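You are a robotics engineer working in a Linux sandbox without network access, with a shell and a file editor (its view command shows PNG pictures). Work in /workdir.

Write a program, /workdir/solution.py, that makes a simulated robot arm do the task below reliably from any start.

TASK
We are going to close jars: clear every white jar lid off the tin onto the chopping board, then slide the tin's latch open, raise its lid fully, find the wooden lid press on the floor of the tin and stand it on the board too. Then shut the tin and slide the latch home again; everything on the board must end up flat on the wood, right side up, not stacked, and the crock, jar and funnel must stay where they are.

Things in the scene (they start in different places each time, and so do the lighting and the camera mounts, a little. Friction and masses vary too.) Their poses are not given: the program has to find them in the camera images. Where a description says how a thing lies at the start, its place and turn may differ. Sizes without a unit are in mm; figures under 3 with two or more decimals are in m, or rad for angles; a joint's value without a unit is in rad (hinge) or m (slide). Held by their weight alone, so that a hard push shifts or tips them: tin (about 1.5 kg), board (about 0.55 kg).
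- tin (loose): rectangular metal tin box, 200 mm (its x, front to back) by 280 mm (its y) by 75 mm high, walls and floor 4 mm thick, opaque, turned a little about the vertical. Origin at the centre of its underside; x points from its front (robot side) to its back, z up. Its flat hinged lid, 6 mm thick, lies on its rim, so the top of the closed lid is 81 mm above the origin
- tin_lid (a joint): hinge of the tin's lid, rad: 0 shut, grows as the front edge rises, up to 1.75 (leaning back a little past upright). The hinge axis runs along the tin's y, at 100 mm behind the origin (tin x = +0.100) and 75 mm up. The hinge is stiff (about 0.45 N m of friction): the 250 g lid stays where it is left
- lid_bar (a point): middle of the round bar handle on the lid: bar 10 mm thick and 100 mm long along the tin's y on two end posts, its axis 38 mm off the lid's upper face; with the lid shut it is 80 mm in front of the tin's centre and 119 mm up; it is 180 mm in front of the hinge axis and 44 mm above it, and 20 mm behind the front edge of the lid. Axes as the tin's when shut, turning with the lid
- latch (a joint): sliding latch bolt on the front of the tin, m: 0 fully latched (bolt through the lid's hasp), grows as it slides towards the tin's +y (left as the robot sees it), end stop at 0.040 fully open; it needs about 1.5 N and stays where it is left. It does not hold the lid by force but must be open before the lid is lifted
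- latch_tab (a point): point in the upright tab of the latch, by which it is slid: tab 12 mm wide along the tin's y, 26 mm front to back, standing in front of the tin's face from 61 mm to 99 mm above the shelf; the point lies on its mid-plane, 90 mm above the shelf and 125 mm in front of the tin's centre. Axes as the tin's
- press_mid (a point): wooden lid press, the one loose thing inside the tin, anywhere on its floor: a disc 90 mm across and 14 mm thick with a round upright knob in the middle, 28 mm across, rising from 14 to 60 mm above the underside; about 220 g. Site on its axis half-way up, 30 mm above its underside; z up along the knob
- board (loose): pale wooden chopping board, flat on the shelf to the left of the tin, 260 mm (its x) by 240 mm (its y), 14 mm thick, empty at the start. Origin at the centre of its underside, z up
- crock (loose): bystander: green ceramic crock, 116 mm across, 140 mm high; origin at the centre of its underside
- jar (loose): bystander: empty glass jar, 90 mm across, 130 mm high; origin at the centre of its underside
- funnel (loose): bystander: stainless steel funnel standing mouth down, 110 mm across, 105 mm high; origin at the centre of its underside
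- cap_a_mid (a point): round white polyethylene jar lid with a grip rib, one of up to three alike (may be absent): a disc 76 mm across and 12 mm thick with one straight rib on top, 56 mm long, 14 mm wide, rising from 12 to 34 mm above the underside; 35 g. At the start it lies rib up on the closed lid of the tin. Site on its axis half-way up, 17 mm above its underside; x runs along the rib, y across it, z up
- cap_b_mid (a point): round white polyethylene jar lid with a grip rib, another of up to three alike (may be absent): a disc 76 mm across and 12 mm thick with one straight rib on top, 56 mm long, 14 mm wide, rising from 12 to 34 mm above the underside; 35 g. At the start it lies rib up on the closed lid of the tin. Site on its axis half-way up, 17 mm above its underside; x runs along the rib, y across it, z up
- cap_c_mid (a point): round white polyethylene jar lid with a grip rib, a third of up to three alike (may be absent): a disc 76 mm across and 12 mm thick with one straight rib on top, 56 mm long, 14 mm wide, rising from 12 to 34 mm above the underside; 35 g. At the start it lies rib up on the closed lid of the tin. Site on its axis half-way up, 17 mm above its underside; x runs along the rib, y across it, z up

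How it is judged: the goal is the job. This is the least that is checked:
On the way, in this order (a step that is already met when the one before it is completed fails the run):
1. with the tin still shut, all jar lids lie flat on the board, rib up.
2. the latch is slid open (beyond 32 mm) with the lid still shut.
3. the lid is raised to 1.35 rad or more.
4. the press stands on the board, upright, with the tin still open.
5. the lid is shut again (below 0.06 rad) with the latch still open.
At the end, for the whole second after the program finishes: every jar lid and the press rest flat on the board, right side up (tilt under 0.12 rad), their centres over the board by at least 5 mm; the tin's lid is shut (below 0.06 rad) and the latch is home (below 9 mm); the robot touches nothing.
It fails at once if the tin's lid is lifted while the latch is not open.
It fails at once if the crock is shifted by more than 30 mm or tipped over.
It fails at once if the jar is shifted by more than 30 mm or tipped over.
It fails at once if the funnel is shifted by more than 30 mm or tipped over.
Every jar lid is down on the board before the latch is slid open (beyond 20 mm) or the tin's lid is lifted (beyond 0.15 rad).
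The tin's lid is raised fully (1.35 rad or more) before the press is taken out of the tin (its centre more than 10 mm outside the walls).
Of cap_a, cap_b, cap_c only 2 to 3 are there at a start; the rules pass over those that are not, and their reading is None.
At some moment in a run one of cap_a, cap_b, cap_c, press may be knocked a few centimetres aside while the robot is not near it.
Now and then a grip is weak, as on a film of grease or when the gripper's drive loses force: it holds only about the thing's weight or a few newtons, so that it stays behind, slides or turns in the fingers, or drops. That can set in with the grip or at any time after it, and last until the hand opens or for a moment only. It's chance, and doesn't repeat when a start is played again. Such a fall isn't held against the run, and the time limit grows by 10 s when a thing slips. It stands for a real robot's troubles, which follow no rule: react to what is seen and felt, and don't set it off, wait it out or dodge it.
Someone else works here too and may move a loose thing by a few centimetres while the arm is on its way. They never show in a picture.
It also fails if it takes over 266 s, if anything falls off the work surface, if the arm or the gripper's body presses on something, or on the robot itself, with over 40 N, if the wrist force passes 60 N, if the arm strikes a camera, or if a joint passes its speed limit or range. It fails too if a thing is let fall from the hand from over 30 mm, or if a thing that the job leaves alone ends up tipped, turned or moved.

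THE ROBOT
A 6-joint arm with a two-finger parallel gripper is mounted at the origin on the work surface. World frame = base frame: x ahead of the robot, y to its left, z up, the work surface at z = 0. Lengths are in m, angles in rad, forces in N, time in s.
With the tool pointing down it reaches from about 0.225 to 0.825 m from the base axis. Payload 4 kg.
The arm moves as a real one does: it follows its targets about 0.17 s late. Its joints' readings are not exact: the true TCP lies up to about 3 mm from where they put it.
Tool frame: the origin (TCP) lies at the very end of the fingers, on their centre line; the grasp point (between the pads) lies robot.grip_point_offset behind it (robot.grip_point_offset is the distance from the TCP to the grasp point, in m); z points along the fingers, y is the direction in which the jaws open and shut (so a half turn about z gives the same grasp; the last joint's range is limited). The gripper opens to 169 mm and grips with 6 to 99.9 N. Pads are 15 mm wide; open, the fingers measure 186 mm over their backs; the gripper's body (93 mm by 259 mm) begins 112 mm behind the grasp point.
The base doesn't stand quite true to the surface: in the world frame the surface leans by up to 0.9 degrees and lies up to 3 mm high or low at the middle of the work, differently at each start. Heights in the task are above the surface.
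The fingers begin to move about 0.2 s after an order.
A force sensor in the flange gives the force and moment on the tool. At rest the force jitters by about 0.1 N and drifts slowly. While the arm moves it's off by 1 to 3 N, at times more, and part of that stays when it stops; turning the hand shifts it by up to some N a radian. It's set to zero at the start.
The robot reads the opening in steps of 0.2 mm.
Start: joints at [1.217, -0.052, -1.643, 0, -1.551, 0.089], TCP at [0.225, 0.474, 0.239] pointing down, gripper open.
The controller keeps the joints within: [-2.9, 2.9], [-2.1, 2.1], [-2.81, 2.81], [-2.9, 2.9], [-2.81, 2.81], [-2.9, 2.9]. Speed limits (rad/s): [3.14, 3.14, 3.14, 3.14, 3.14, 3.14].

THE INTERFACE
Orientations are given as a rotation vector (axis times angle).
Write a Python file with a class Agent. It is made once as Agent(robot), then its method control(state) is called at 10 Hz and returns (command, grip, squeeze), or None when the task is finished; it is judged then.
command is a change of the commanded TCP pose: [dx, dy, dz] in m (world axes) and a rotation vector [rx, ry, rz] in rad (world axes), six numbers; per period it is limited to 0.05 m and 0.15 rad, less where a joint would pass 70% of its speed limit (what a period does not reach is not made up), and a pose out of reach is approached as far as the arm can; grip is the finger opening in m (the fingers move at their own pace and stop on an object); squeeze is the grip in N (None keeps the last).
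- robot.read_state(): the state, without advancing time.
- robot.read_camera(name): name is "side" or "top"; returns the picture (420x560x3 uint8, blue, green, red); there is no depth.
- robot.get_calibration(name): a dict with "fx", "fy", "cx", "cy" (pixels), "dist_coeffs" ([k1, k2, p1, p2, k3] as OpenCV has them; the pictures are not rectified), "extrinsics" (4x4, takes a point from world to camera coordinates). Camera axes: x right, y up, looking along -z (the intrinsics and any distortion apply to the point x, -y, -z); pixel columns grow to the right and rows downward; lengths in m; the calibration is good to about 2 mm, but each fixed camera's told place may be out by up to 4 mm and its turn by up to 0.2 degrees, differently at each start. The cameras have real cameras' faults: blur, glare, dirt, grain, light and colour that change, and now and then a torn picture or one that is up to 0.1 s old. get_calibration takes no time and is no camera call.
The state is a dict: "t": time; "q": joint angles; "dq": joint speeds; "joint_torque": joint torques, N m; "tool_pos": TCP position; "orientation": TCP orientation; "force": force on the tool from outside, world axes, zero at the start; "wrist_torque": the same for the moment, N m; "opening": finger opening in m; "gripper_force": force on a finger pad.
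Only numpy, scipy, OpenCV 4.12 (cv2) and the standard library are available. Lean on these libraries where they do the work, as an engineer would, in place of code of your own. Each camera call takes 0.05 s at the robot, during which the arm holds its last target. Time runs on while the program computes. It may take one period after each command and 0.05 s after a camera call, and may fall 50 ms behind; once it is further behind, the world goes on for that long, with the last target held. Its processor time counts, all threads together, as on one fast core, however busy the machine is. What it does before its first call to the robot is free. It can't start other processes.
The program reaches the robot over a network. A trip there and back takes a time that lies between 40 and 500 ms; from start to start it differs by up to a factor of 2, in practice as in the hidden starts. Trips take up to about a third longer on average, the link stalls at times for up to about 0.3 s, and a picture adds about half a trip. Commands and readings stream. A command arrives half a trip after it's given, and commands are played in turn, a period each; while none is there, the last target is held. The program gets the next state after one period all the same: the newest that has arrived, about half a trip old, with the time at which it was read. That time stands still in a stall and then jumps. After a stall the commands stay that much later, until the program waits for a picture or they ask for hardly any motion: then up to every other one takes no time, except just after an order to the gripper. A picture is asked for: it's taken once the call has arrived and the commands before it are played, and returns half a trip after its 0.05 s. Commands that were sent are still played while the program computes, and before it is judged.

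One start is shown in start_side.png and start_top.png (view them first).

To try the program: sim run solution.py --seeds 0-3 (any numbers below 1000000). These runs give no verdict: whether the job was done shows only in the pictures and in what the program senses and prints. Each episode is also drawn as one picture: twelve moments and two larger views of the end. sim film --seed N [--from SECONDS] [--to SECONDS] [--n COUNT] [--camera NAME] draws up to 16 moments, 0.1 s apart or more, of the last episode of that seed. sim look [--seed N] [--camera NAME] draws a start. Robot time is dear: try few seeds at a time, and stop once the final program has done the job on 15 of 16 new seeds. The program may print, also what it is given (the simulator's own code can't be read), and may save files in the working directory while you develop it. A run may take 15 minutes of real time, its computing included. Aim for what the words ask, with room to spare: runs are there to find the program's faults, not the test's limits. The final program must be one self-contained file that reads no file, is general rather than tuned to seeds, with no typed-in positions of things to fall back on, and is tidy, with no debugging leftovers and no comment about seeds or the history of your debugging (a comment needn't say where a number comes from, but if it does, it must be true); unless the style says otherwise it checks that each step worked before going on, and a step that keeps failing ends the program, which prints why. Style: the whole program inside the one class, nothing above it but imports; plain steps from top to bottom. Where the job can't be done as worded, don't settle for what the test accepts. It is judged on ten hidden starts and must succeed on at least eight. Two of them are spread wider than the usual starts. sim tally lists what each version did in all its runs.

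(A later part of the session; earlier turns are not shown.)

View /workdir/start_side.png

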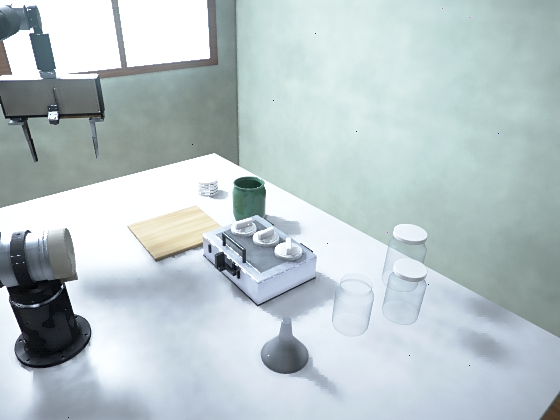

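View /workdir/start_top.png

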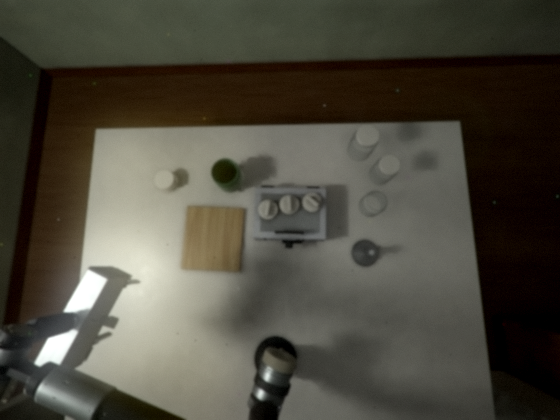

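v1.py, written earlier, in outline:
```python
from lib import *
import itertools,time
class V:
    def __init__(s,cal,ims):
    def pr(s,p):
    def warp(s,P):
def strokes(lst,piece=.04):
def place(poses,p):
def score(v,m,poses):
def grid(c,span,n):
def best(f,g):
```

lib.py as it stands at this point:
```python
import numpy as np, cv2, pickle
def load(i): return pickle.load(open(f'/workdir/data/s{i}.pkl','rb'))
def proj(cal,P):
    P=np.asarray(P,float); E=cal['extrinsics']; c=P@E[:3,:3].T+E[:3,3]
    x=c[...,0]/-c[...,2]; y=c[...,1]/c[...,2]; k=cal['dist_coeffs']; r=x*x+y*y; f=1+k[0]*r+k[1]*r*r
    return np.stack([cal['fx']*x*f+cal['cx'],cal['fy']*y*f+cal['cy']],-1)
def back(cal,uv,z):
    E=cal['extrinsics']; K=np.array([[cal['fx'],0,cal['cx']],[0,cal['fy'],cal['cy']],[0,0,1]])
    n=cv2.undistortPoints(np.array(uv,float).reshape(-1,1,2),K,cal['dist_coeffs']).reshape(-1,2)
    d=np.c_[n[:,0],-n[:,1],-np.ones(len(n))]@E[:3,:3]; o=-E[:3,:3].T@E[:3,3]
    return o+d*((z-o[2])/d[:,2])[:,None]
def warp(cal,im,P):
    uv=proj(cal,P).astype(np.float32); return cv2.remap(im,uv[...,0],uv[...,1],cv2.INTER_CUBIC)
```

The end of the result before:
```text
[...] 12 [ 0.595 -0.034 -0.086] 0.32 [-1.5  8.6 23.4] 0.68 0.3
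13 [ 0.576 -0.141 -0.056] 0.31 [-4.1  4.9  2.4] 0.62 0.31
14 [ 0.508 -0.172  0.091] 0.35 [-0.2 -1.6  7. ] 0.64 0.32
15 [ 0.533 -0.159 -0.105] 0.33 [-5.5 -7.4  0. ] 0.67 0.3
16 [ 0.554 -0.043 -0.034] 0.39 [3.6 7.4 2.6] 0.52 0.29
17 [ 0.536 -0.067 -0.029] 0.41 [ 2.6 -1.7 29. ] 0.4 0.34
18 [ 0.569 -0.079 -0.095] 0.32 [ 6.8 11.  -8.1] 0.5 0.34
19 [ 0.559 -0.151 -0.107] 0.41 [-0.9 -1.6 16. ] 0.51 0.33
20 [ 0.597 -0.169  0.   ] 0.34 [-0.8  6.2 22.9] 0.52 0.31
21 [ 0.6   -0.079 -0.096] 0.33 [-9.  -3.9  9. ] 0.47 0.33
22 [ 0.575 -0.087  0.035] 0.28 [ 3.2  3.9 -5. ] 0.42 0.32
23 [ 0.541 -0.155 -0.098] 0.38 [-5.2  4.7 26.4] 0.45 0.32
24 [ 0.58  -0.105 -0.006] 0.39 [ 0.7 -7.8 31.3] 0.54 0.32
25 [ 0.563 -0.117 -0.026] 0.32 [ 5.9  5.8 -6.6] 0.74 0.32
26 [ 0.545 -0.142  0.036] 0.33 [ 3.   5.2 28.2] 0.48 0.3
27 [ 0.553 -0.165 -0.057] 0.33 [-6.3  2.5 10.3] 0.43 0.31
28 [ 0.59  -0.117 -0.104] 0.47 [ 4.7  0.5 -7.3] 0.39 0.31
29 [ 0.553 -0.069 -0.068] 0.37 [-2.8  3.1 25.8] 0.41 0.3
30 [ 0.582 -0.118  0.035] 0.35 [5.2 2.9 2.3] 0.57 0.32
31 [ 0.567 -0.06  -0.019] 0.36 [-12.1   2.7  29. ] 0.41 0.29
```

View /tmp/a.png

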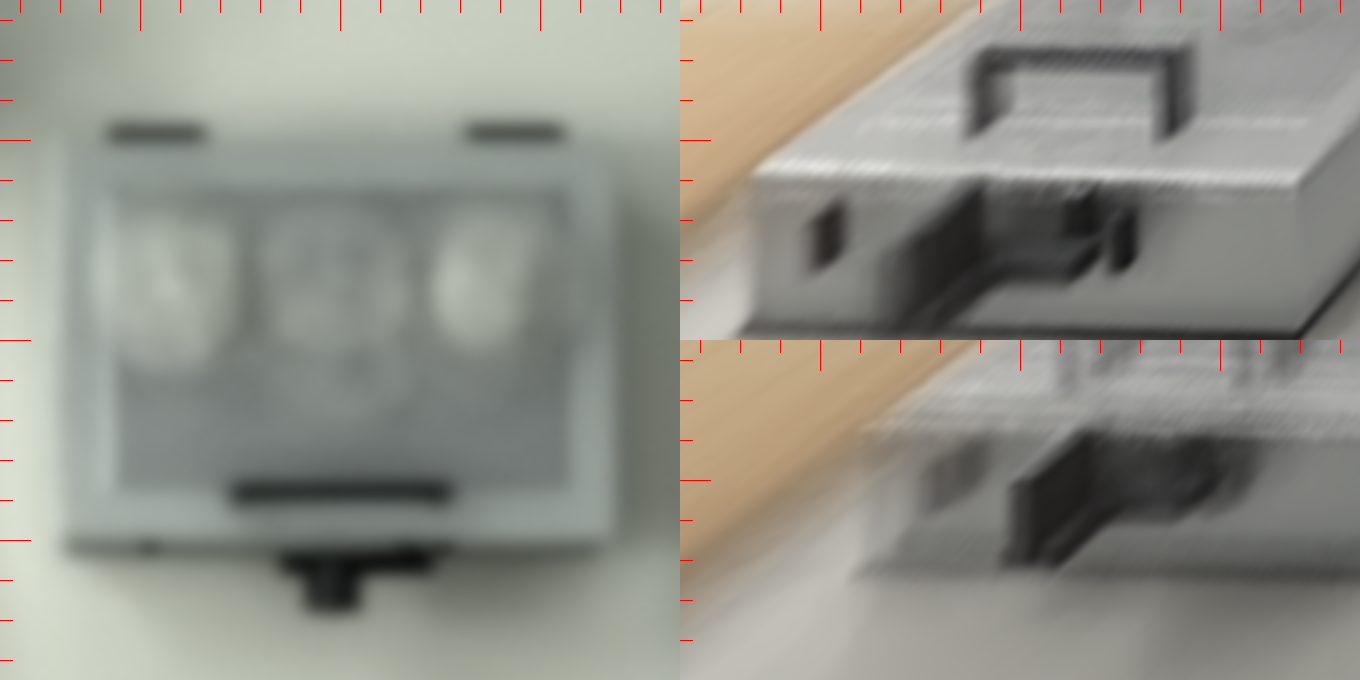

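```bash
cd /workdir; cat > ov.py <<'E'
from v1 import *
R=pickle.load(open('tin1.pkl','rb'))
def draw(v,m,p,z=5,h=(45,60)):
    c=v.pr(np.array([p[0],p[1],.05])).astype(int); o=c-[h[1],h[0]]
    im=v.im[o[1]:o[1]+2*h[0],o[0]:o[0]+2*h[1]]; im=np.clip(im/np.percentile(im,98)*255,0,255).astype(np.uint8)
    im=cv2.resize(im,None,fx=z,fy=z,interpolation=cv2.INTER_CUBIC)
    for r in m:
        a,b=(v.pr(place(p[None],r[:6].reshape(2,3)))[0]-o+.5)*z-.5
        cv2.line(im,tuple((a*16).astype(int)),tuple((b*16).astype(int)),(0,0,255),1,cv2.LINE_AA,4)
    return im
if __name__=='__main__':
  rows=[]
  for i in (2,7,17,31):
    d=load(i); vs={c:V(d['cal'][c],d['im'][c]) for c in('top','side')}
    rows.append(cv2.hconcat([draw(vs['top'],top,R[i][0],5,(45,50)),draw(vs['side'],side,R[i][1],5,(45,70))]))
  cv2.imwrite('/tmp/a.png',cv2.vconcat(rows))
E
python3 ov.py
```

View /tmp/a.png

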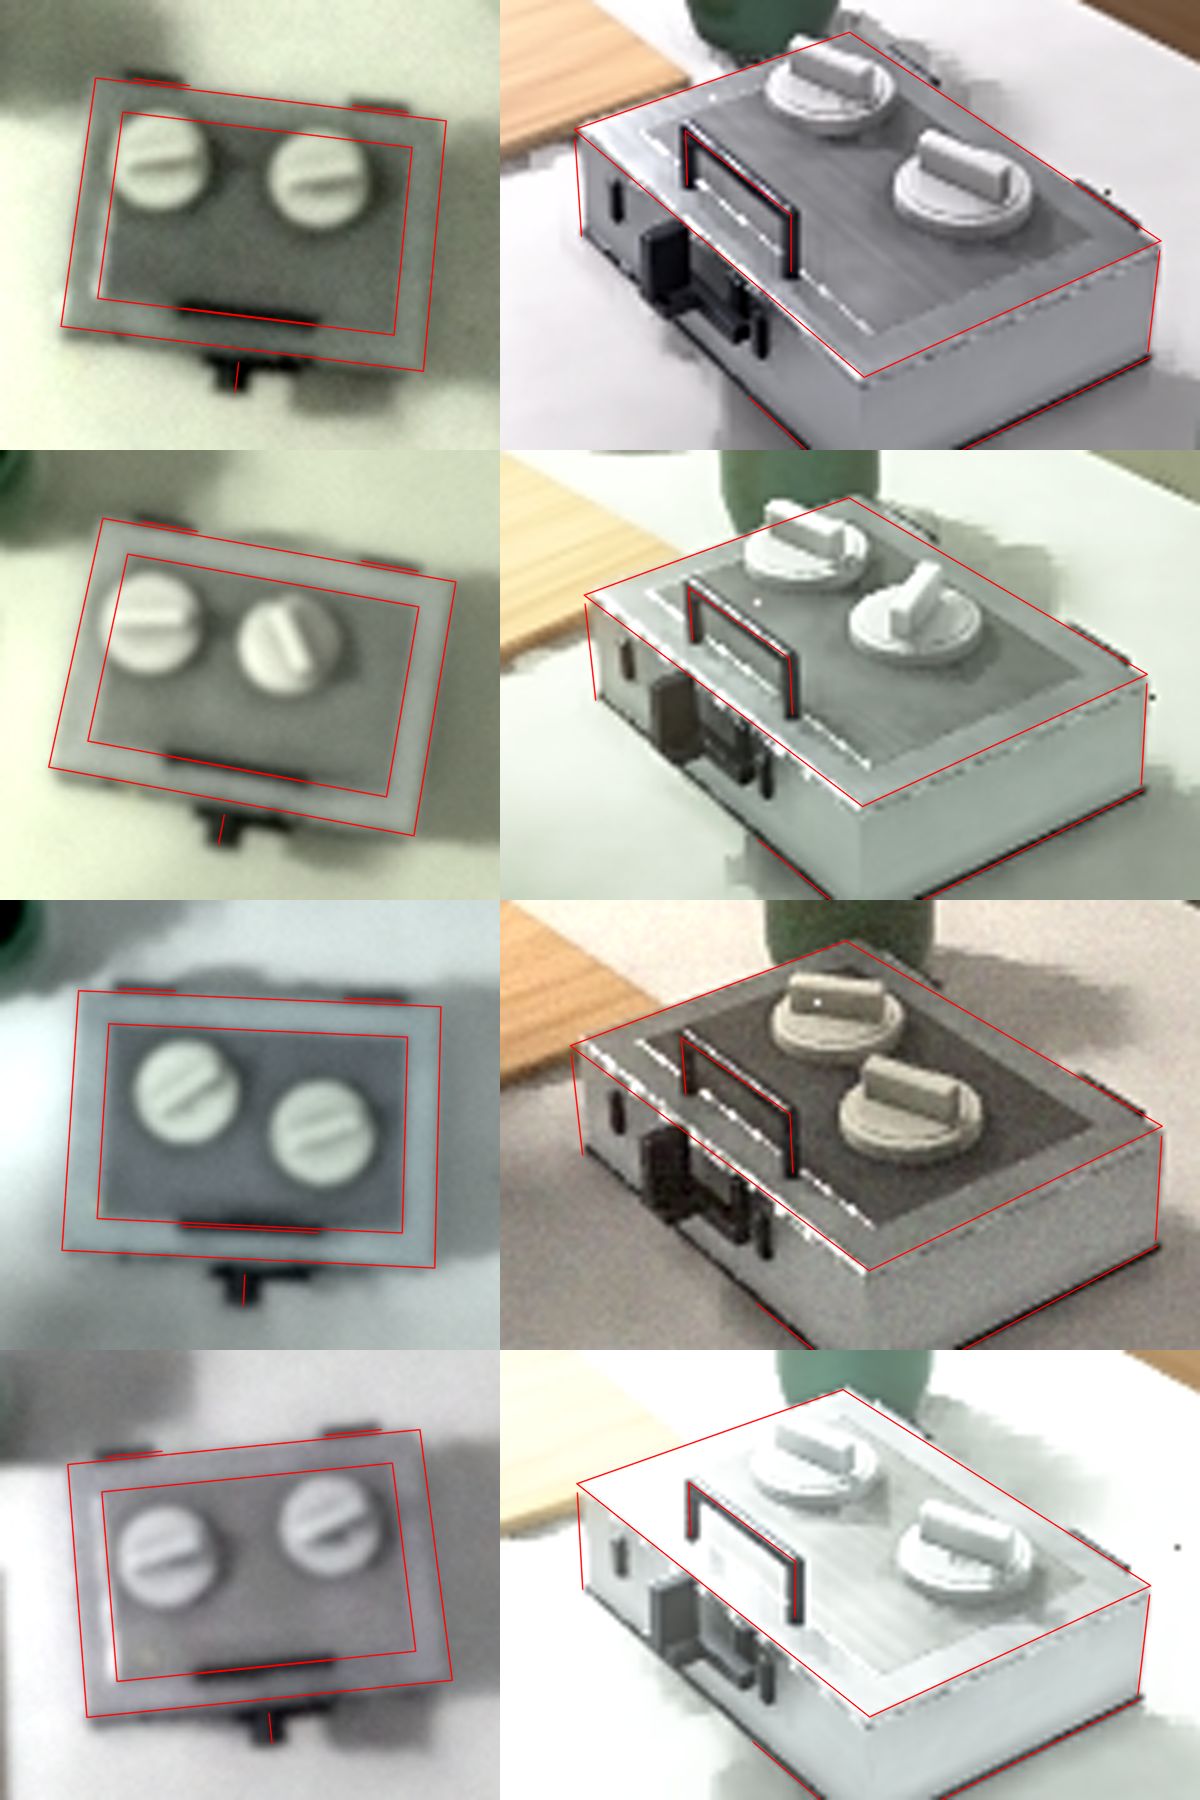

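```bash
cd /workdir; cat > v2.py <<'E'
from v1 import *
from scipy.optimize import minimize
R=pickle.load(open('tin1.pkl','rb'))
VS=[{c:V(d['cal'][c],d['im'][c]) for c in('top','side')} for d in map(load,range(32))]
# name: stroke, free axis
S={'bar':[((-80,-48,119),(-80,48,119),2.5,2),2],'postR':[((-80,-50,112),(-80,-50,85),2.5,2),1],'postL':[((-80,50,112),(-80,50,85),2.5,2),1],
'trimR':[((-100,-141,2),(100,-141,2),2,2),2],'trimF':[((-101,-140,2),(-101,-40,2),2,2),2],'trimF2':[((-101,140,2),(-101,90,2),2,2),2],
'vBR':[((100,-140,8),(100,-140,72),0,1),0],'vFL':[((-100,140,8),(-100,140,72),0,1),1],
'left':[((-100,140,81),(20,140,81),0,1),1],'back':[((100,-60,81),(100,60,81),0,1),0],'right':[((-100,-140,81),(100,-140,81),0,.5),2],'front':[((-100,-140,81),(-100,140,81),0,.5),2],
'pinL':[((-103,92,45),(-103,92,66),2.5,1.5),1],'pinR':[((-103,-56,45),(-103,-56,66),2.5,1.5),1],'hinge':[((104,-110,80),(104,-65,80),2,1),2]}
T={'bar':[((-80,-50,119),(-80,50,119),2.5,3),0],'hR':[((104,-110,78),(104,-65,78),2.5,2),0],'hL':[((104,110,78),(104,65,78),2.5,2),0],'tab':[((-135,2,95),(-112,2,95),4,1),1],
'L':[((-100,140,81),(100,140,81),0,1),1],'R':[((-100,-140,81),(100,-140,81),0,1),1],'F':[((-100,-140,81),(-100,140,81),0,.3),0],'B':[((100,-55,81),(100,55,81),0,1),0],
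'pL':[((-75,115,81),(-5,115,81),0,1.5),1],'pR':[((-75,-115,81),(-5,-115,81),0,1.5),1],'pB':[((75,-115,81),(75,115,81),0,.5),0],
'barL':[((-84,54,119),(-76,54,119),0,1),1],'barR':[((-84,-54,119),(-76,-54,119),0,1),1],
}
def mk(D,off={},only=None):
    l=[]
    for k,(s,ax) in D.items():
        if only and k!=only: continue
        e=np.eye(3)[ax]*off.get(k,0); l.append((s[0]+e,s[1]+e,s[2],s[3]))
    return strokes(l)
def fit(v,m,p):
    p,s=refine(lambda g:score(v,m,g),p,(.008,.008,.04))
    r=minimize(lambda x:-score(v,m,x[None])[0],p,method='Nelder-Mead',options=dict(initial_simplex=p+np.r_[[[0,0,0]],np.diag([.002,.002,.01])],xatol=1e-4,fatol=1e-5))
    return r.x
P={}
for cam,D,j in(('top',T,0),('side',S,1)):
    off={}; ps=[R[i][j] for i in range(32)]
    for it in range(4):
        m=mk(D,off); ps=[fit(VS[i][cam],m,ps[i]) for i in range(32)]
        for k in D:
            os=np.arange(-7,7.1,.5); sc=[np.mean([score(VS[i][cam],mk(D,{k:o},k),ps[i][None])[0] for i in range(32)]) for o in os]
            off[k]=os[np.argmax(sc)]
            if it==3: print(cam,k,off[k],round(max(sc),2),round(min(sc),2))
    P[cam]=np.array(ps)
dd=(P['side']-P['top'])*1e3
print(dd.round(1).T,dd.mean(0),dd.std(0))
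E
python3 v2.py
```

```text
top bar 0.5 0.62 -0.4
top hR -1.0 0.5 -0.29
top hL -0.5 0.47 -0.22
top tab -1.0 0.55 0.23
top L 0.0 0.28 0.18
top R 2.5 0.29 0.09
top F -0.5 0.46 0.21
top B 0.0 0.28 0.18
top pL -3.5 0.29 0.15
top pR 0.0 0.28 0.15
top pB 1.5 0.26 0.18
top barL 0.0 0.55 0.36
top barR 2.5 0.53 0.26
side bar -3.5 0.63 -0.54
side postR -0.5 0.88 -0.34
side postL -2.0 0.84 -0.36
side trimR 0.5 0.63 -0.47
side trimF 1.5 0.61 -0.47
side trimF2 3.5 0.46 -0.47
side vBR 1.0 0.41 0.13
side vFL -2.5 0.34 0.16
side left -1.5 0.38 0.2
side back -2.0 0.3 0.09
side right -1.0 0.36 0.11
side front -3.5 0.64 0.3
side pinL -1.0 0.85 0.08
side pinR -2.0 0.69 -0.34
side hinge -2.5 0.42 -0.44
[[ -4.3   4.1  -0.6  -3.5   2.1   1.1   2.3  -0.5  -3.1  -7.8   0.2   7.9
   -2.9  -3.4   0.9  -3.2   4.4   2.1   5.1  -1.    0.8  -6.3  -2.7  -4.9
    0.5   7.8   4.4  -7.8  -0.4  -0.7   5.1 -10.3]
 [  1.4  -5.4   7.2   1.    6.5   2.1   5.4   7.8  -1.5   5.2   9.2   4.
    8.1   3.7  -1.8  -5.1   8.2  -1.3   7.5  -0.5   6.8  -3.6   1.8   5.4
   -7.7   6.5   2.8   3.4   0.6   1.4   2.6   1.9]
 [  3.4   0.6  14.   13.6  -3.9  -1.3   2.1   8.4   3.4   3.3  -1.5  -3.4
   14.1   3.6   3.2   0.3  13.5  -0.5 -21.1   2.3  15.9   2.4   6.9  17.4
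    5.2  -7.7   9.9  -5.3  -2.6   2.7  -2.9  20.4]] [-0.45651835  2.61259044  3.6350467 ] [4.37864073 4.29942594 8.30703173]
```

```bash
cd /workdir; cat > v3.py <<'E'
from lib import *
import time
class V:
    def __init__(s,cal,ims):
        K=np.array([[cal['fx'],0,cal['cx']],[0,cal['fy'],cal['cy']],[0,0,1]])
        s.P=K@np.diag([1,-1,-1])@cal['extrinsics'][:3]
        s.im=cv2.undistort(np.mean(ims,0).astype(np.float32),K,cal['dist_coeffs'])
        s.L=cv2.GaussianBlur(np.log(s.im.mean(2)+12),(0,0),0.7)
        E=cal['extrinsics']; s.eye=-E[:3,:3].T@E[:3,3]; s.shift=np.zeros(3)
    def pr(s,p):
        h=(p+s.shift)@s.P[:,:3].T+s.P[:,3]; return h[...,:2]/h[...,2:]
from v1 import place,grid,best,refine
EDGE,DARK,STEP=0,1,2
def strokes(lst,piece=.04):
    out=[]
    for a,b,kind,w in lst:
        a,b=np.array(a)/1e3,np.array(b)/1e3; n=max(1,round(np.linalg.norm(b-a)/piece))
        for i in range(n): out.append([*(a+(b-a)*i/n),*(a+(b-a)*(i+1)/n),kind,w])
    return np.array(out)
def score(v,m,poses,z=0):
    a=v.pr(place(poses,m[:,:3]+[0,0,z])).astype(np.float32);b=v.pr(place(poses,m[:,3:6]+[0,0,z])).astype(np.float32)
    d=b-a; n=d[...,::-1]*np.float32([1,-1])/np.linalg.norm(d,axis=-1,keepdims=True)*np.where(m[:,6]==DARK,2.5,1).astype(np.float32)[:,None]
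    l,c,r=[sum(cv2.remap(v.L,a+d*np.float32(t)+k*n,None,cv2.INTER_LINEAR,borderMode=cv2.BORDER_REPLICATE) for t in(.125,.375,.625,.875))/4 for k in(1,0,-1)]
    x=np.select([m[:,6]==DARK,m[:,6]==STEP],[np.minimum(l,r)*.5+(l+r)*.25-c,l-r],abs(l-r))
    return (x/np.sqrt(abs(x)+.05))@m[:,7]/m[:,7].sum()
TT=strokes([((-80,-50,119),(-80,50,119),DARK,3),((103,-110,78),(103,-65,78),DARK,2),((103,110,78),(103,65,78),DARK,2),
((-100,140,81),(100,140,81),EDGE,1),((-100,-139,81),(100,-139,81),EDGE,1),((-100,-140,81),(-100,140,81),EDGE,.3),((100,-55,81),(100,55,81),EDGE,1),
((-75,113,81),(-5,113,81),EDGE,1.5),((-75,-115,81),(-5,-115,81),EDGE,1.5),((76,-115,81),(76,115,81),EDGE,.5),((-84,53,119),(-76,53,119),EDGE,1),((-84,-53,119),(-76,-53,119),EDGE,1)])
TS=strokes([((-80,-48,116),(-80,48,116),DARK,2),((-80,-50,112),(-80,-50,85),DARK,2),((-80,48,112),(-80,48,85),DARK,2),
((-100,-141,2.5),(100,-141,2.5),DARK,2),((-101,-140,3.5),(-101,-40,3.5),DARK,2),((-101,140,5),(-101,90,5),DARK,2),((101,-140,8),(101,-140,72),EDGE,1),((-100,138,8),(-100,138,72),EDGE,1),
((-100,139,81),(20,139,81),EDGE,1),((98,-60,81),(98,60,81),EDGE,1),((-100,-140,80),(100,-140,80),EDGE,.5),((-100,-140,78),(-100,140,78),EDGE,.5),((-103,91,45),(-103,91,66),DARK,1.5),((-103,-58,45),(-103,-58,66),DARK,1.5)])
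def ring(r,z,kind,w,a0=0,a1=2*np.pi,n=16):
    a=np.linspace(a0,a1,n+1); p=np.c_[r*np.cos(a),r*np.sin(a),0*a+z]*[1.01,1.01,1]
    return [(p[i],p[i+1],kind,w) for i in range(n)]
DT=strokes(ring(38,10,STEP,1))
DS=strokes(ring(38,11,EDGE,1,-.5,2.6,8)+ring(38,1,EDGE,1,2.7,5.7,8)+ring(37,11,EDGE,.5,2.7,5.7,8))
RT=strokes([((-24,y,23),(24,y,23),EDGE,1) for y in(-12,-6,0,6,12)],.025)
RS=strokes([((-26,y,z),(26,y,z),EDGE,1) for y in(-7,7) for z in(12,33)]+[((x,y,14),(x,y,32),EDGE,.4) for y in(-7,7) for x in(-28,28)]+[((x,-7,33),(x,7,33),EDGE,.3) for x in(-28,28)],.06)
def caps(vs,tin,N=4):
    g=grid((0,0,0),(.08,.12,0),(41,61,1)); g[:,:2]=place(tin[None],g)[0,:,:2]
    a=score(vs['top'],DT,g,.081); b=score(vs['side'],DS,g,.081); s=a+b; out=[]
    for k in range(N):
        p=g[s.argmax()]; 
        p,sd=best(lambda h:score(vs['top'],DT,h,.081)+score(vs['side'],DS,h,.081),grid(p,(.004,.004,0),(9,9,1)))
        h=grid(p,(.003,.003,np.pi/2),(3,3,37))
        rt=score(vs['top'],RT,h,.081).reshape(9,37).max(0); rs=score(vs['side'],RS,h,.081).reshape(9,37).max(0)
        an=h[:37,2]
        out.append((p[0],p[1],an[(rt+rs).argmax()],score(vs['top'],DT,p[None],.081)[0],score(vs['side'],DS,p[None],.081)[0],an[rt.argmax()],an[rs.argmax()],rt.max()-rt.mean(),rs.max()-rs.mean()))
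        s[np.hypot(*(g-p)[:,:2].T)<.07]=-9
    return np.array(out)
if __name__=='__main__':
    R=pickle.load(open('tin1.pkl','rb')); tiles=[]
    np.set_printoptions(linewidth=200,suppress=True,precision=2)
    for i in range(32):
        d=load(i); vs={c:V(d['cal'][c],d['im'][c]) for c in('top','side')}
        p,_=refine(lambda g:score(vs['top'],TT,g),R[i][0],(.006,.006,.03));q,_=refine(lambda g:score(vs['side'],TS,g),R[i][1],(.006,.006,.03))
        vs['side'].shift[:2]=(q-p)[:2]
        t=time.time();C=caps(vs,p); print(i,round(time.time()-t,2),' | '.join(f'{c[3]:.2f} {c[4]:.2f} r{c[7]:.2f} {c[8]:.2f} d{np.degrees((c[5]-c[6]+np.pi/2)%np.pi-np.pi/2):3.0f}' for c in C))
        v=vs['side'];z=4;c=v.pr(np.array([p[0]+.02,p[1],.1])).astype(int); o=c-[48,27]
        im=v.im[o[1]:o[1]+54,o[0]:o[0]+96]; im=np.clip(im/np.percentile(im,98)*255,0,255).astype(np.uint8)
        im=cv2.resize(im,None,fx=z,fy=z,interpolation=cv2.INTER_CUBIC)
        for c in C[:3]:
          for r in np.r_[RS[1:4:2]]:
            a,b=(v.pr(place(c[None,:3],r[:6].reshape(2,3)+[0,0,.081]))[0]-o+.5)*z-.5
            cv2.line(im,tuple((a*16).astype(int)),tuple((b*16).astype(int)),(0,0,255),1,cv2.LINE_AA,4)
        cv2.putText(im,str(i),(3,15),0,.5,(255,0,0),2);tiles.append(im)
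    cv2.imwrite('/tmp/a.png',cv2.vconcat([cv2.hconcat(tiles[i:i+4]) for i in range(0,32,4)]))
E
python3 v3.py
```

View /tmp/a.png

```text
0 0.02 0.37 0.46 r0.09 0.15 d -5 | 0.27 0.41 r0.05 0.10 d  5 | 0.15 0.29 r0.09 0.14 d  5 | 0.19 0.23 r0.04 0.07 d-30
1 0.02 0.39 0.39 r0.09 0.19 d 20 | 0.34 0.36 r0.09 0.15 d-30 | 0.16 0.26 r0.02 0.11 d-25 | 0.18 0.23 r0.04 0.05 d 40
2 0.02 0.61 0.49 r0.10 0.23 d -5 | 0.58 0.45 r0.09 0.20 d  5 | 0.08 0.39 r0.21 0.17 d  0 | 0.13 0.28 r0.06 0.15 d-15
3 0.02 0.49 0.45 r0.07 0.19 d  0 | 0.40 0.41 r0.11 0.17 d  0 | 0.16 0.48 r0.16 0.16 d  0 | 0.20 0.22 r0.02 0.05 d 20
4 0.02 0.48 0.44 r0.10 0.23 d 10 | 0.46 0.47 r0.11 0.21 d  0 | 0.41 0.36 r0.12 0.18 d -5 | 0.24 0.20 r0.06 0.07 d 20
5 0.02 0.55 0.27 r0.08 0.12 d 10 | 0.43 0.31 r0.09 0.08 d 10 | 0.13 0.49 r0.16 0.18 d 15 | 0.22 0.14 r0.04 0.13 d  5
6 0.02 0.41 0.48 r0.08 0.21 d 10 | 0.37 0.47 r0.13 0.13 d  0 | 0.10 0.36 r0.21 0.13 d  5 | 0.12 0.32 r0.04 0.09 d  5
7 0.02 0.52 0.40 r0.07 0.18 d  5 | 0.48 0.42 r0.11 0.12 d -5 | 0.15 0.27 r0.19 0.12 d  0 | 0.16 0.20 r0.04 0.08 d-20
8 0.02 0.58 0.45 r0.07 0.07 d 20 | 0.45 0.39 r0.15 0.20 d -5 | 0.36 0.20 r0.04 0.04 d -5 | 0.30 0.20 r0.02 0.03 d-45
9 0.02 0.38 0.40 r0.09 0.10 d 20 | 0.38 0.39 r0.08 0.13 d -5 | 0.39 0.33 r0.08 0.14 d  0 | 0.13 0.30 r0.16 0.20 d-10
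10 0.02 0.51 0.53 r0.03 0.19 d  5 | 0.58 0.45 r0.07 0.19 d  5 | 0.51 0.48 r0.05 0.14 d -5 | 0.18 0.23 r0.04 0.07 d-15
11 0.02 0.30 0.27 r0.12 0.15 d  0 | 0.31 0.27 r0.09 0.13 d  0 | 0.17 0.24 r0.03 0.04 d 65 | 0.10 0.29 r0.02 0.09 d 80
12 0.02 0.48 0.52 r0.08 0.14 d -5 | 0.41 0.56 r0.08 0.12 d-10 | 0.22 0.53 r0.11 0.19 d -5 | 0.13 0.46 r0.17 0.26 d -5
13 0.02 0.36 0.45 r0.09 0.12 d  0 | 0.42 0.38 r0.10 0.14 d 10 | 0.42 0.32 r0.11 0.11 d  5 | 0.27 0.36 r0.02 0.03 d-80
14 0.02 0.48 0.52 r0.10 0.20 d-10 | 0.46 0.48 r0.11 0.13 d  0 | 0.14 0.42 r0.19 0.23 d  0 | 0.11 0.36 r0.01 0.06 d 40
15 0.02 0.38 0.52 r0.09 0.20 d-10 | 0.39 0.46 r0.10 0.14 d-10 | 0.21 0.34 r0.21 0.32 d  0 | 0.22 0.29 r0.03 0.06 d  0
16 0.02 0.51 0.42 r0.11 0.11 d  0 | 0.42 0.40 r0.11 0.11 d -5 | 0.12 0.29 r0.06 0.05 d -5 | 0.23 0.16 r0.03 0.05 d -5
17 0.02 0.58 0.59 r0.07 0.22 d  0 | 0.59 0.47 r0.07 0.18 d 10 | 0.13 0.30 r0.20 0.09 d  0 | 0.16 0.24 r0.05 0.05 d-60
18 0.02 0.17 0.68 r0.01 0.29 d 35 | 0.53 0.31 r0.07 0.15 d  0 | 0.52 0.30 r0.08 0.08 d-10 | 0.12 0.33 r0.16 0.09 d-10
19 0.02 0.60 0.48 r0.07 0.18 d  5 | 0.48 0.38 r0.11 0.17 d  5 | 0.17 0.28 r0.10 0.13 d 45 | 0.11 0.27 r0.06 0.08 d-15
20 0.02 0.43 0.44 r0.08 0.13 d -5 | 0.43 0.39 r0.07 0.19 d  0 | 0.15 0.47 r0.19 0.17 d  0 | 0.22 0.25 r0.01 0.10 d 40
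21 0.02 0.50 0.51 r0.06 0.17 d -5 | 0.47 0.43 r0.10 0.17 d-10 | 0.44 0.41 r0.05 0.20 d  0 | 0.16 0.29 r0.09 0.11 d 40
22 0.02 0.46 0.53 r0.07 0.20 d 10 | 0.42 0.46 r0.11 0.15 d  0 | 0.39 0.47 r0.11 0.15 d  0 | 0.07 0.28 r0.05 0.07 d  5
23 0.02 0.50 0.51 r0.06 0.15 d-15 | 0.46 0.41 r0.09 0.19 d 20 | 0.34 0.39 r0.09 0.19 d 20 | 0.22 0.23 r0.05 0.05 d  0
24 0.02 0.54 0.48 r0.11 0.20 d  0 | 0.47 0.49 r0.12 0.18 d 10 | 0.44 0.44 r0.13 0.18 d 15 | 0.17 0.32 r0.10 0.20 d 60
25 0.02 0.49 0.63 r0.09 0.17 d 10 | 0.47 0.61 r0.07 0.15 d 15 | 0.35 0.58 r0.09 0.23 d  0 | 0.11 0.45 r0.19 0.29 d-10
26 0.02 0.56 0.35 r0.07 0.12 d  5 | 0.49 0.38 r0.08 0.11 d  5 | 0.44 0.22 r0.10 0.07 d 15 | 0.12 0.30 r0.16 0.16 d 15
27 0.02 0.46 0.44 r0.07 0.12 d  5 | 0.39 0.39 r0.12 0.19 d -5 | 0.15 0.31 r0.19 0.09 d-60 | 0.07 0.25 r0.02 0.05 d-40
28 0.02 0.50 0.44 r0.08 0.16 d  0 | 0.43 0.45 r0.09 0.26 d -5 | 0.23 0.27 r0.03 0.09 d  5 | 0.12 0.31 r0.25 0.13 d  0
29 0.02 0.48 0.36 r0.06 0.19 d 10 | 0.46 0.26 r0.11 0.12 d 15 | 0.22 0.20 r0.03 0.05 d -5 | 0.16 0.25 r0.16 0.09 d-15
30 0.02 0.49 0.39 r0.09 0.19 d-10 | 0.38 0.39 r0.09 0.09 d -5 | 0.32 0.26 r0.02 0.04 d 15 | 0.19 0.35 r0.19 0.20 d-15
31 0.02 0.48 0.27 r0.10 0.14 d  0 | 0.47 0.23 r0.09 0.09 d 20 | 0.10 0.29 r0.21 0.13 d-10 | 0.13 0.22 r0.02 0.10 d-80
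```

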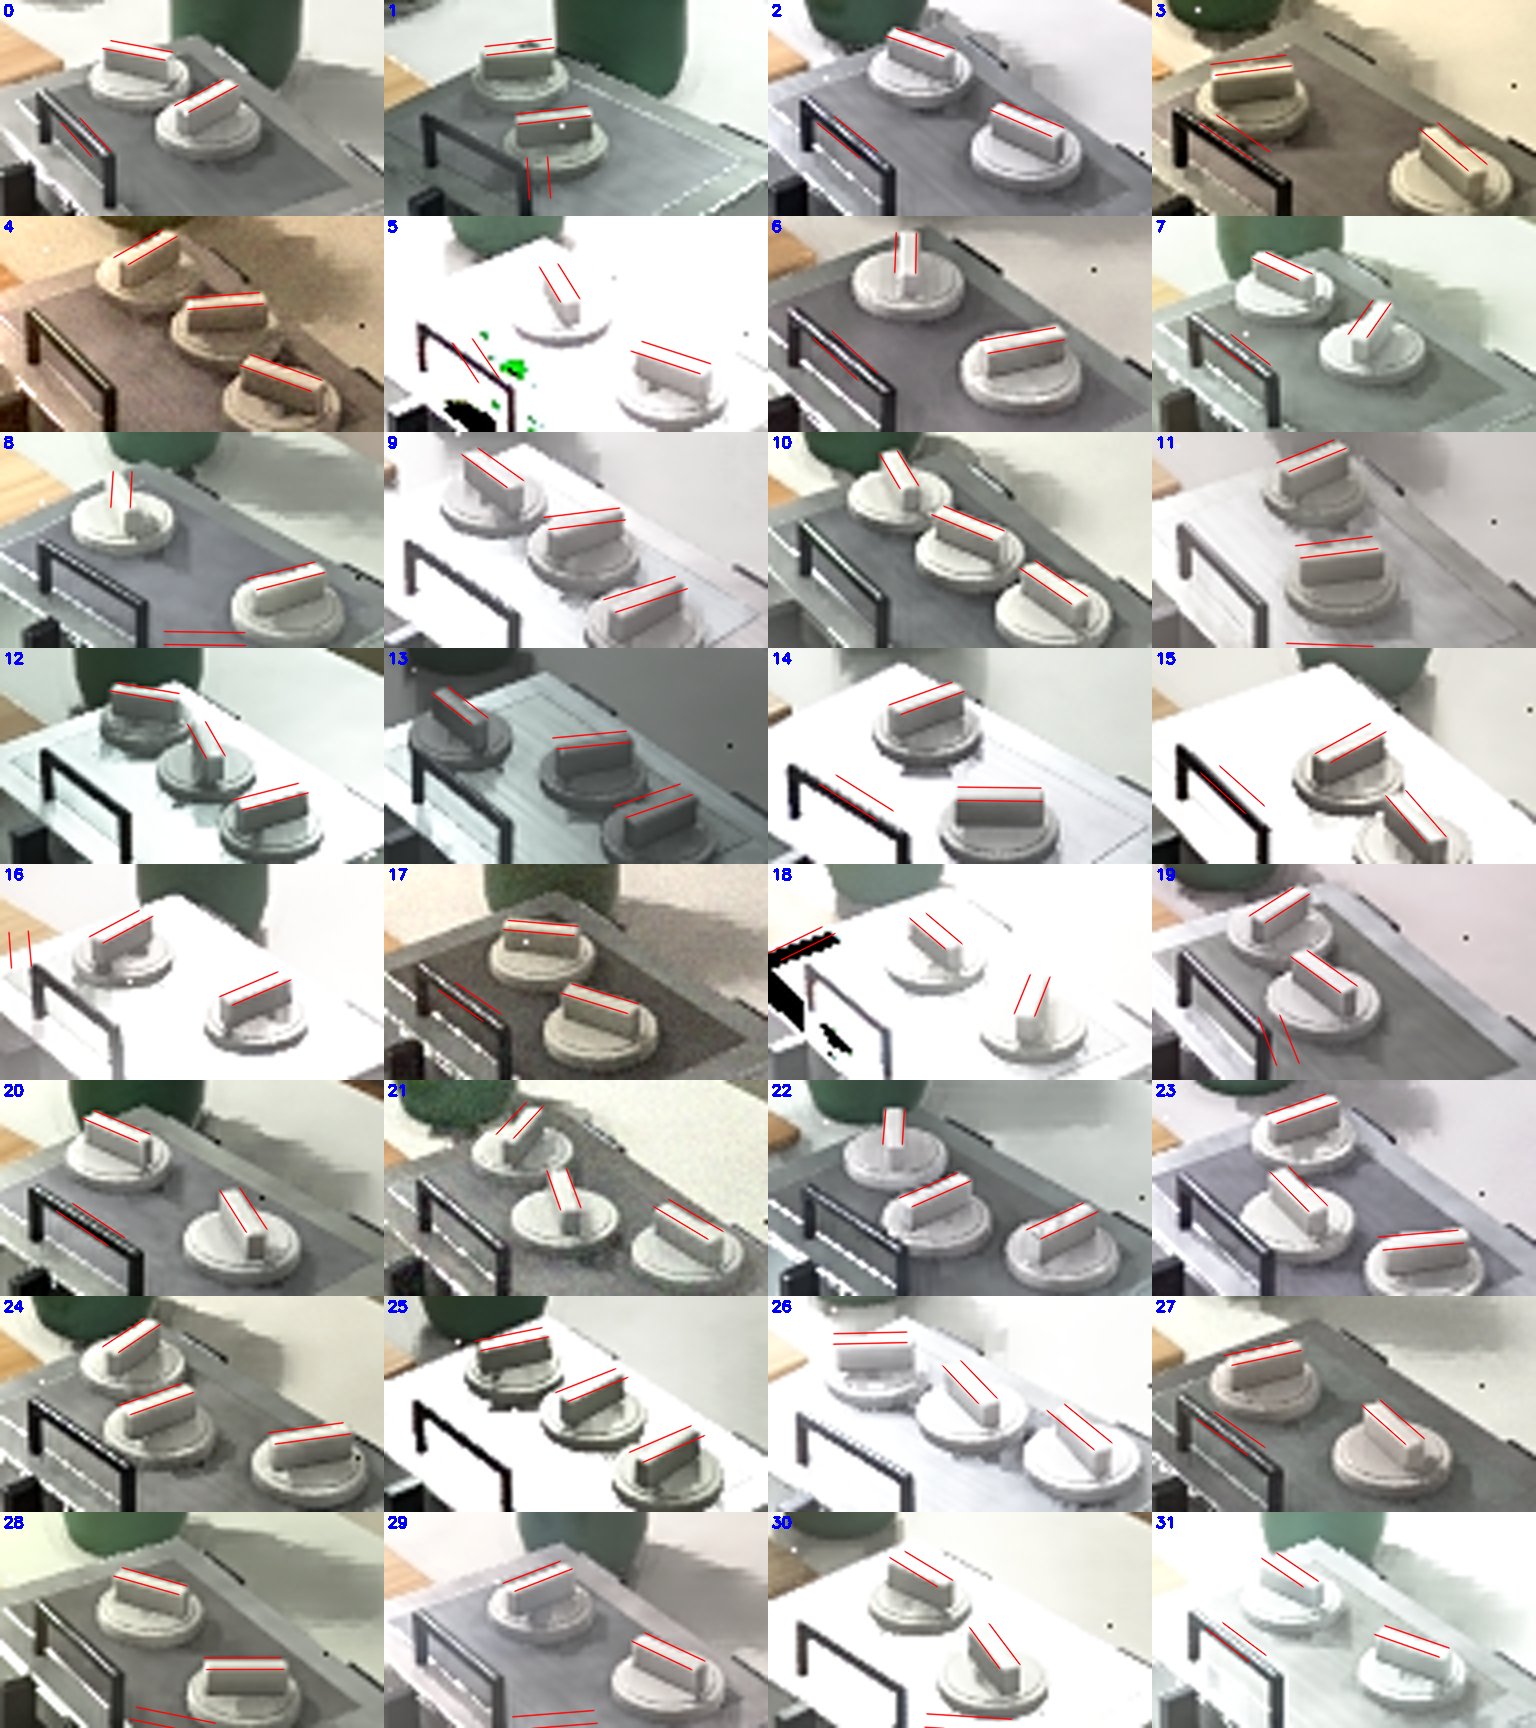

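```bash
cd /workdir; cat > v4.py <<'E'
from v3 import *
import v3,sys
class V2(V):
    def __init__(s,cal,ims,sig):
        super().__init__(cal,ims)
        L=cv2.GaussianBlur(np.log(s.im.mean(2)+12),(0,0),sig)
        s.G=np.dstack([cv2.Sobel(L,-1,1,0,scale=.25),cv2.Sobel(L,-1,0,1,scale=.25)])
def resp(v,m,poses,z=0,c0=.05,kt=1):
    a=v.pr(place(poses,m[:,:3]+[0,0,z])).astype(np.float32);b=v.pr(place(poses,m[:,3:6]+[0,0,z])).astype(np.float32)
    d=b-a; t=d/np.linalg.norm(d,axis=-1,keepdims=True)
    gn=0;gt=0;mag=0
    for k in(.17,.5,.83):
        g=cv2.remap(v.G,a+d*np.float32(k),None,cv2.INTER_LINEAR)
        g=g/(np.hypot(g[...,:1],g[...,1:])+c0)
        gn=gn+(g[...,0]*t[...,1]-g[...,1]*t[...,0])/3; gt=gt+abs((g*t).sum(-1))/3
    return np.where(m[:,6]==STEP,gn,abs(gn))-kt*gt
def sc(v,m,poses,z=0,**k): return resp(v,m,poses,z,**k)@m[:,7]/m[:,7].sum()
three={4,9,10,12,13,21,22,23,24,25,26}
if __name__=='__main__':
  R=pickle.load(open('tin1.pkl','rb'));S=[]
  for i in range(32):
    d=load(i); vs={c:V2(d['cal'][c],d['im'][c],.7) for c in('top','side')}
    p,_=refine(lambda g:score(vs['top'],TT,g),R[i][0],(.006,.006,.03));q,_=refine(lambda g:score(vs['side'],TS,g),R[i][1],(.006,.006,.03))
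    vs['side'].shift[:2]=(q-p)[:2]; S.append((vs,p))
  for c0,kt in((.05,0),(.05,1),(.02,1),(.1,1),(.05,.5),(.03,1.5)):
    T=[];F=[]
    for i,(vs,tin) in enumerate(S):
        k=dict(c0=c0,kt=kt)
        g=grid((0,0,0),(.08,.12,0),(41,61,1)); g[:,:2]=place(tin[None],g)[0,:,:2]
        ft=lambda h:sc(vs['top'],DT,h,.081,**k); fs=lambda h:sc(vs['side'],DS,h,.081,**k)
        s=ft(g)+fs(g)
        for j in range(5):
            p,_=best(lambda h:ft(h)+fs(h),grid(g[s.argmax()],(.004,.004,0),(9,9,1)))
            h=grid(p,(.003,.003,np.pi/2),(3,3,37)); r=(sc(vs['top'],RT,h,.081,**k)+sc(vs['side'],RS,h,.081,**k)).max()
            (T if j<2+(i in three) else F).append((ft(p[None])[0],fs(p[None])[0],r,i))
            s[np.hypot(*(g-p)[:,:2].T)<.07]=-9
    T=np.array(T);F=np.array(F)
    print(c0,kt,[f'{n}: {np.sort(T[:,:3]@w)[:3].round(2)} med {np.median(T[:,:3]@w):.2f} / {np.sort(F[:,:3]@w)[-3:].round(2)}' for n,w in dict(t=(1,0,0),s=(0,1,0),ts=(1,1,0),all=(1,1,.5)).items()])
E
python3 v4.py
```

```text
0.05 0 ['t: [0.53 0.61 0.65] med 0.79 / [0.57 0.58 0.59]', 's: [0.46 0.47 0.47] med 0.69 / [0.54 0.54 0.55]', 'ts: [1.13 1.18 1.23] med 1.47 / [1.04 1.04 1.11]', 'all: [1.75 1.75 1.75] med 2.07 / [1.38 1.39 1.47]']
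0.05 1 ['t: [0.31 0.44 0.44] med 0.63 / [0.3  0.3  0.32]', 's: [0.14 0.19 0.2 ] med 0.43 / [0.3  0.3  0.31]', 'ts: [0.58 0.61 0.7 ] med 1.08 / [0.56 0.61 0.61]', 'all: [1.03 1.05 1.09] med 1.44 / [0.63 0.63 0.71]']
0.02 1 ['t: [0.38 0.51 0.52] med 0.71 / [0.36 0.36 0.39]', 's: [0.15 0.21 0.23] med 0.49 / [0.32 0.33 0.34]', 'ts: [0.67 0.72 0.77] med 1.19 / [0.64 0.68 0.69]', 'all: [1.19 1.22 1.26] med 1.61 / [0.72 0.75 0.8 ]']
0.1 1 ['t: [0.19 0.36 0.37] med 0.54 / [0.26 0.26 0.27]', 's: [0.12 0.16 0.17] med 0.39 / [0.26 0.26 0.27]', 'ts: [0.48 0.5  0.59] med 0.93 / [0.47 0.52 0.52]', 'all: [0.85 0.88 0.89] med 1.22 / [0.52 0.55 0.59]']
0.05 0.5 ['t: [0.38 0.54 0.55] med 0.71 / [0.43 0.45 0.45]', 's: [0.31 0.34 0.36] med 0.57 / [0.4  0.4  0.43]', 'ts: [0.86 0.91 0.95] med 1.26 / [0.79 0.82 0.86]', 'all: [1.39 1.42 1.44] med 1.75 / [0.95 0.98 1.01]']
0.03 1.5 ['t: [0.1  0.37 0.37] med 0.59 / [0.19 0.2  0.24]', 's: [-0.04  0.    0.03] med 0.36 / [0.18 0.21 0.25]', 'ts: [0.32 0.33 0.42] med 0.95 / [0.38 0.4  0.41]', 'all: [0.34 0.72 0.77] med 1.23 / [0.38 0.45 0.7 ]']
```

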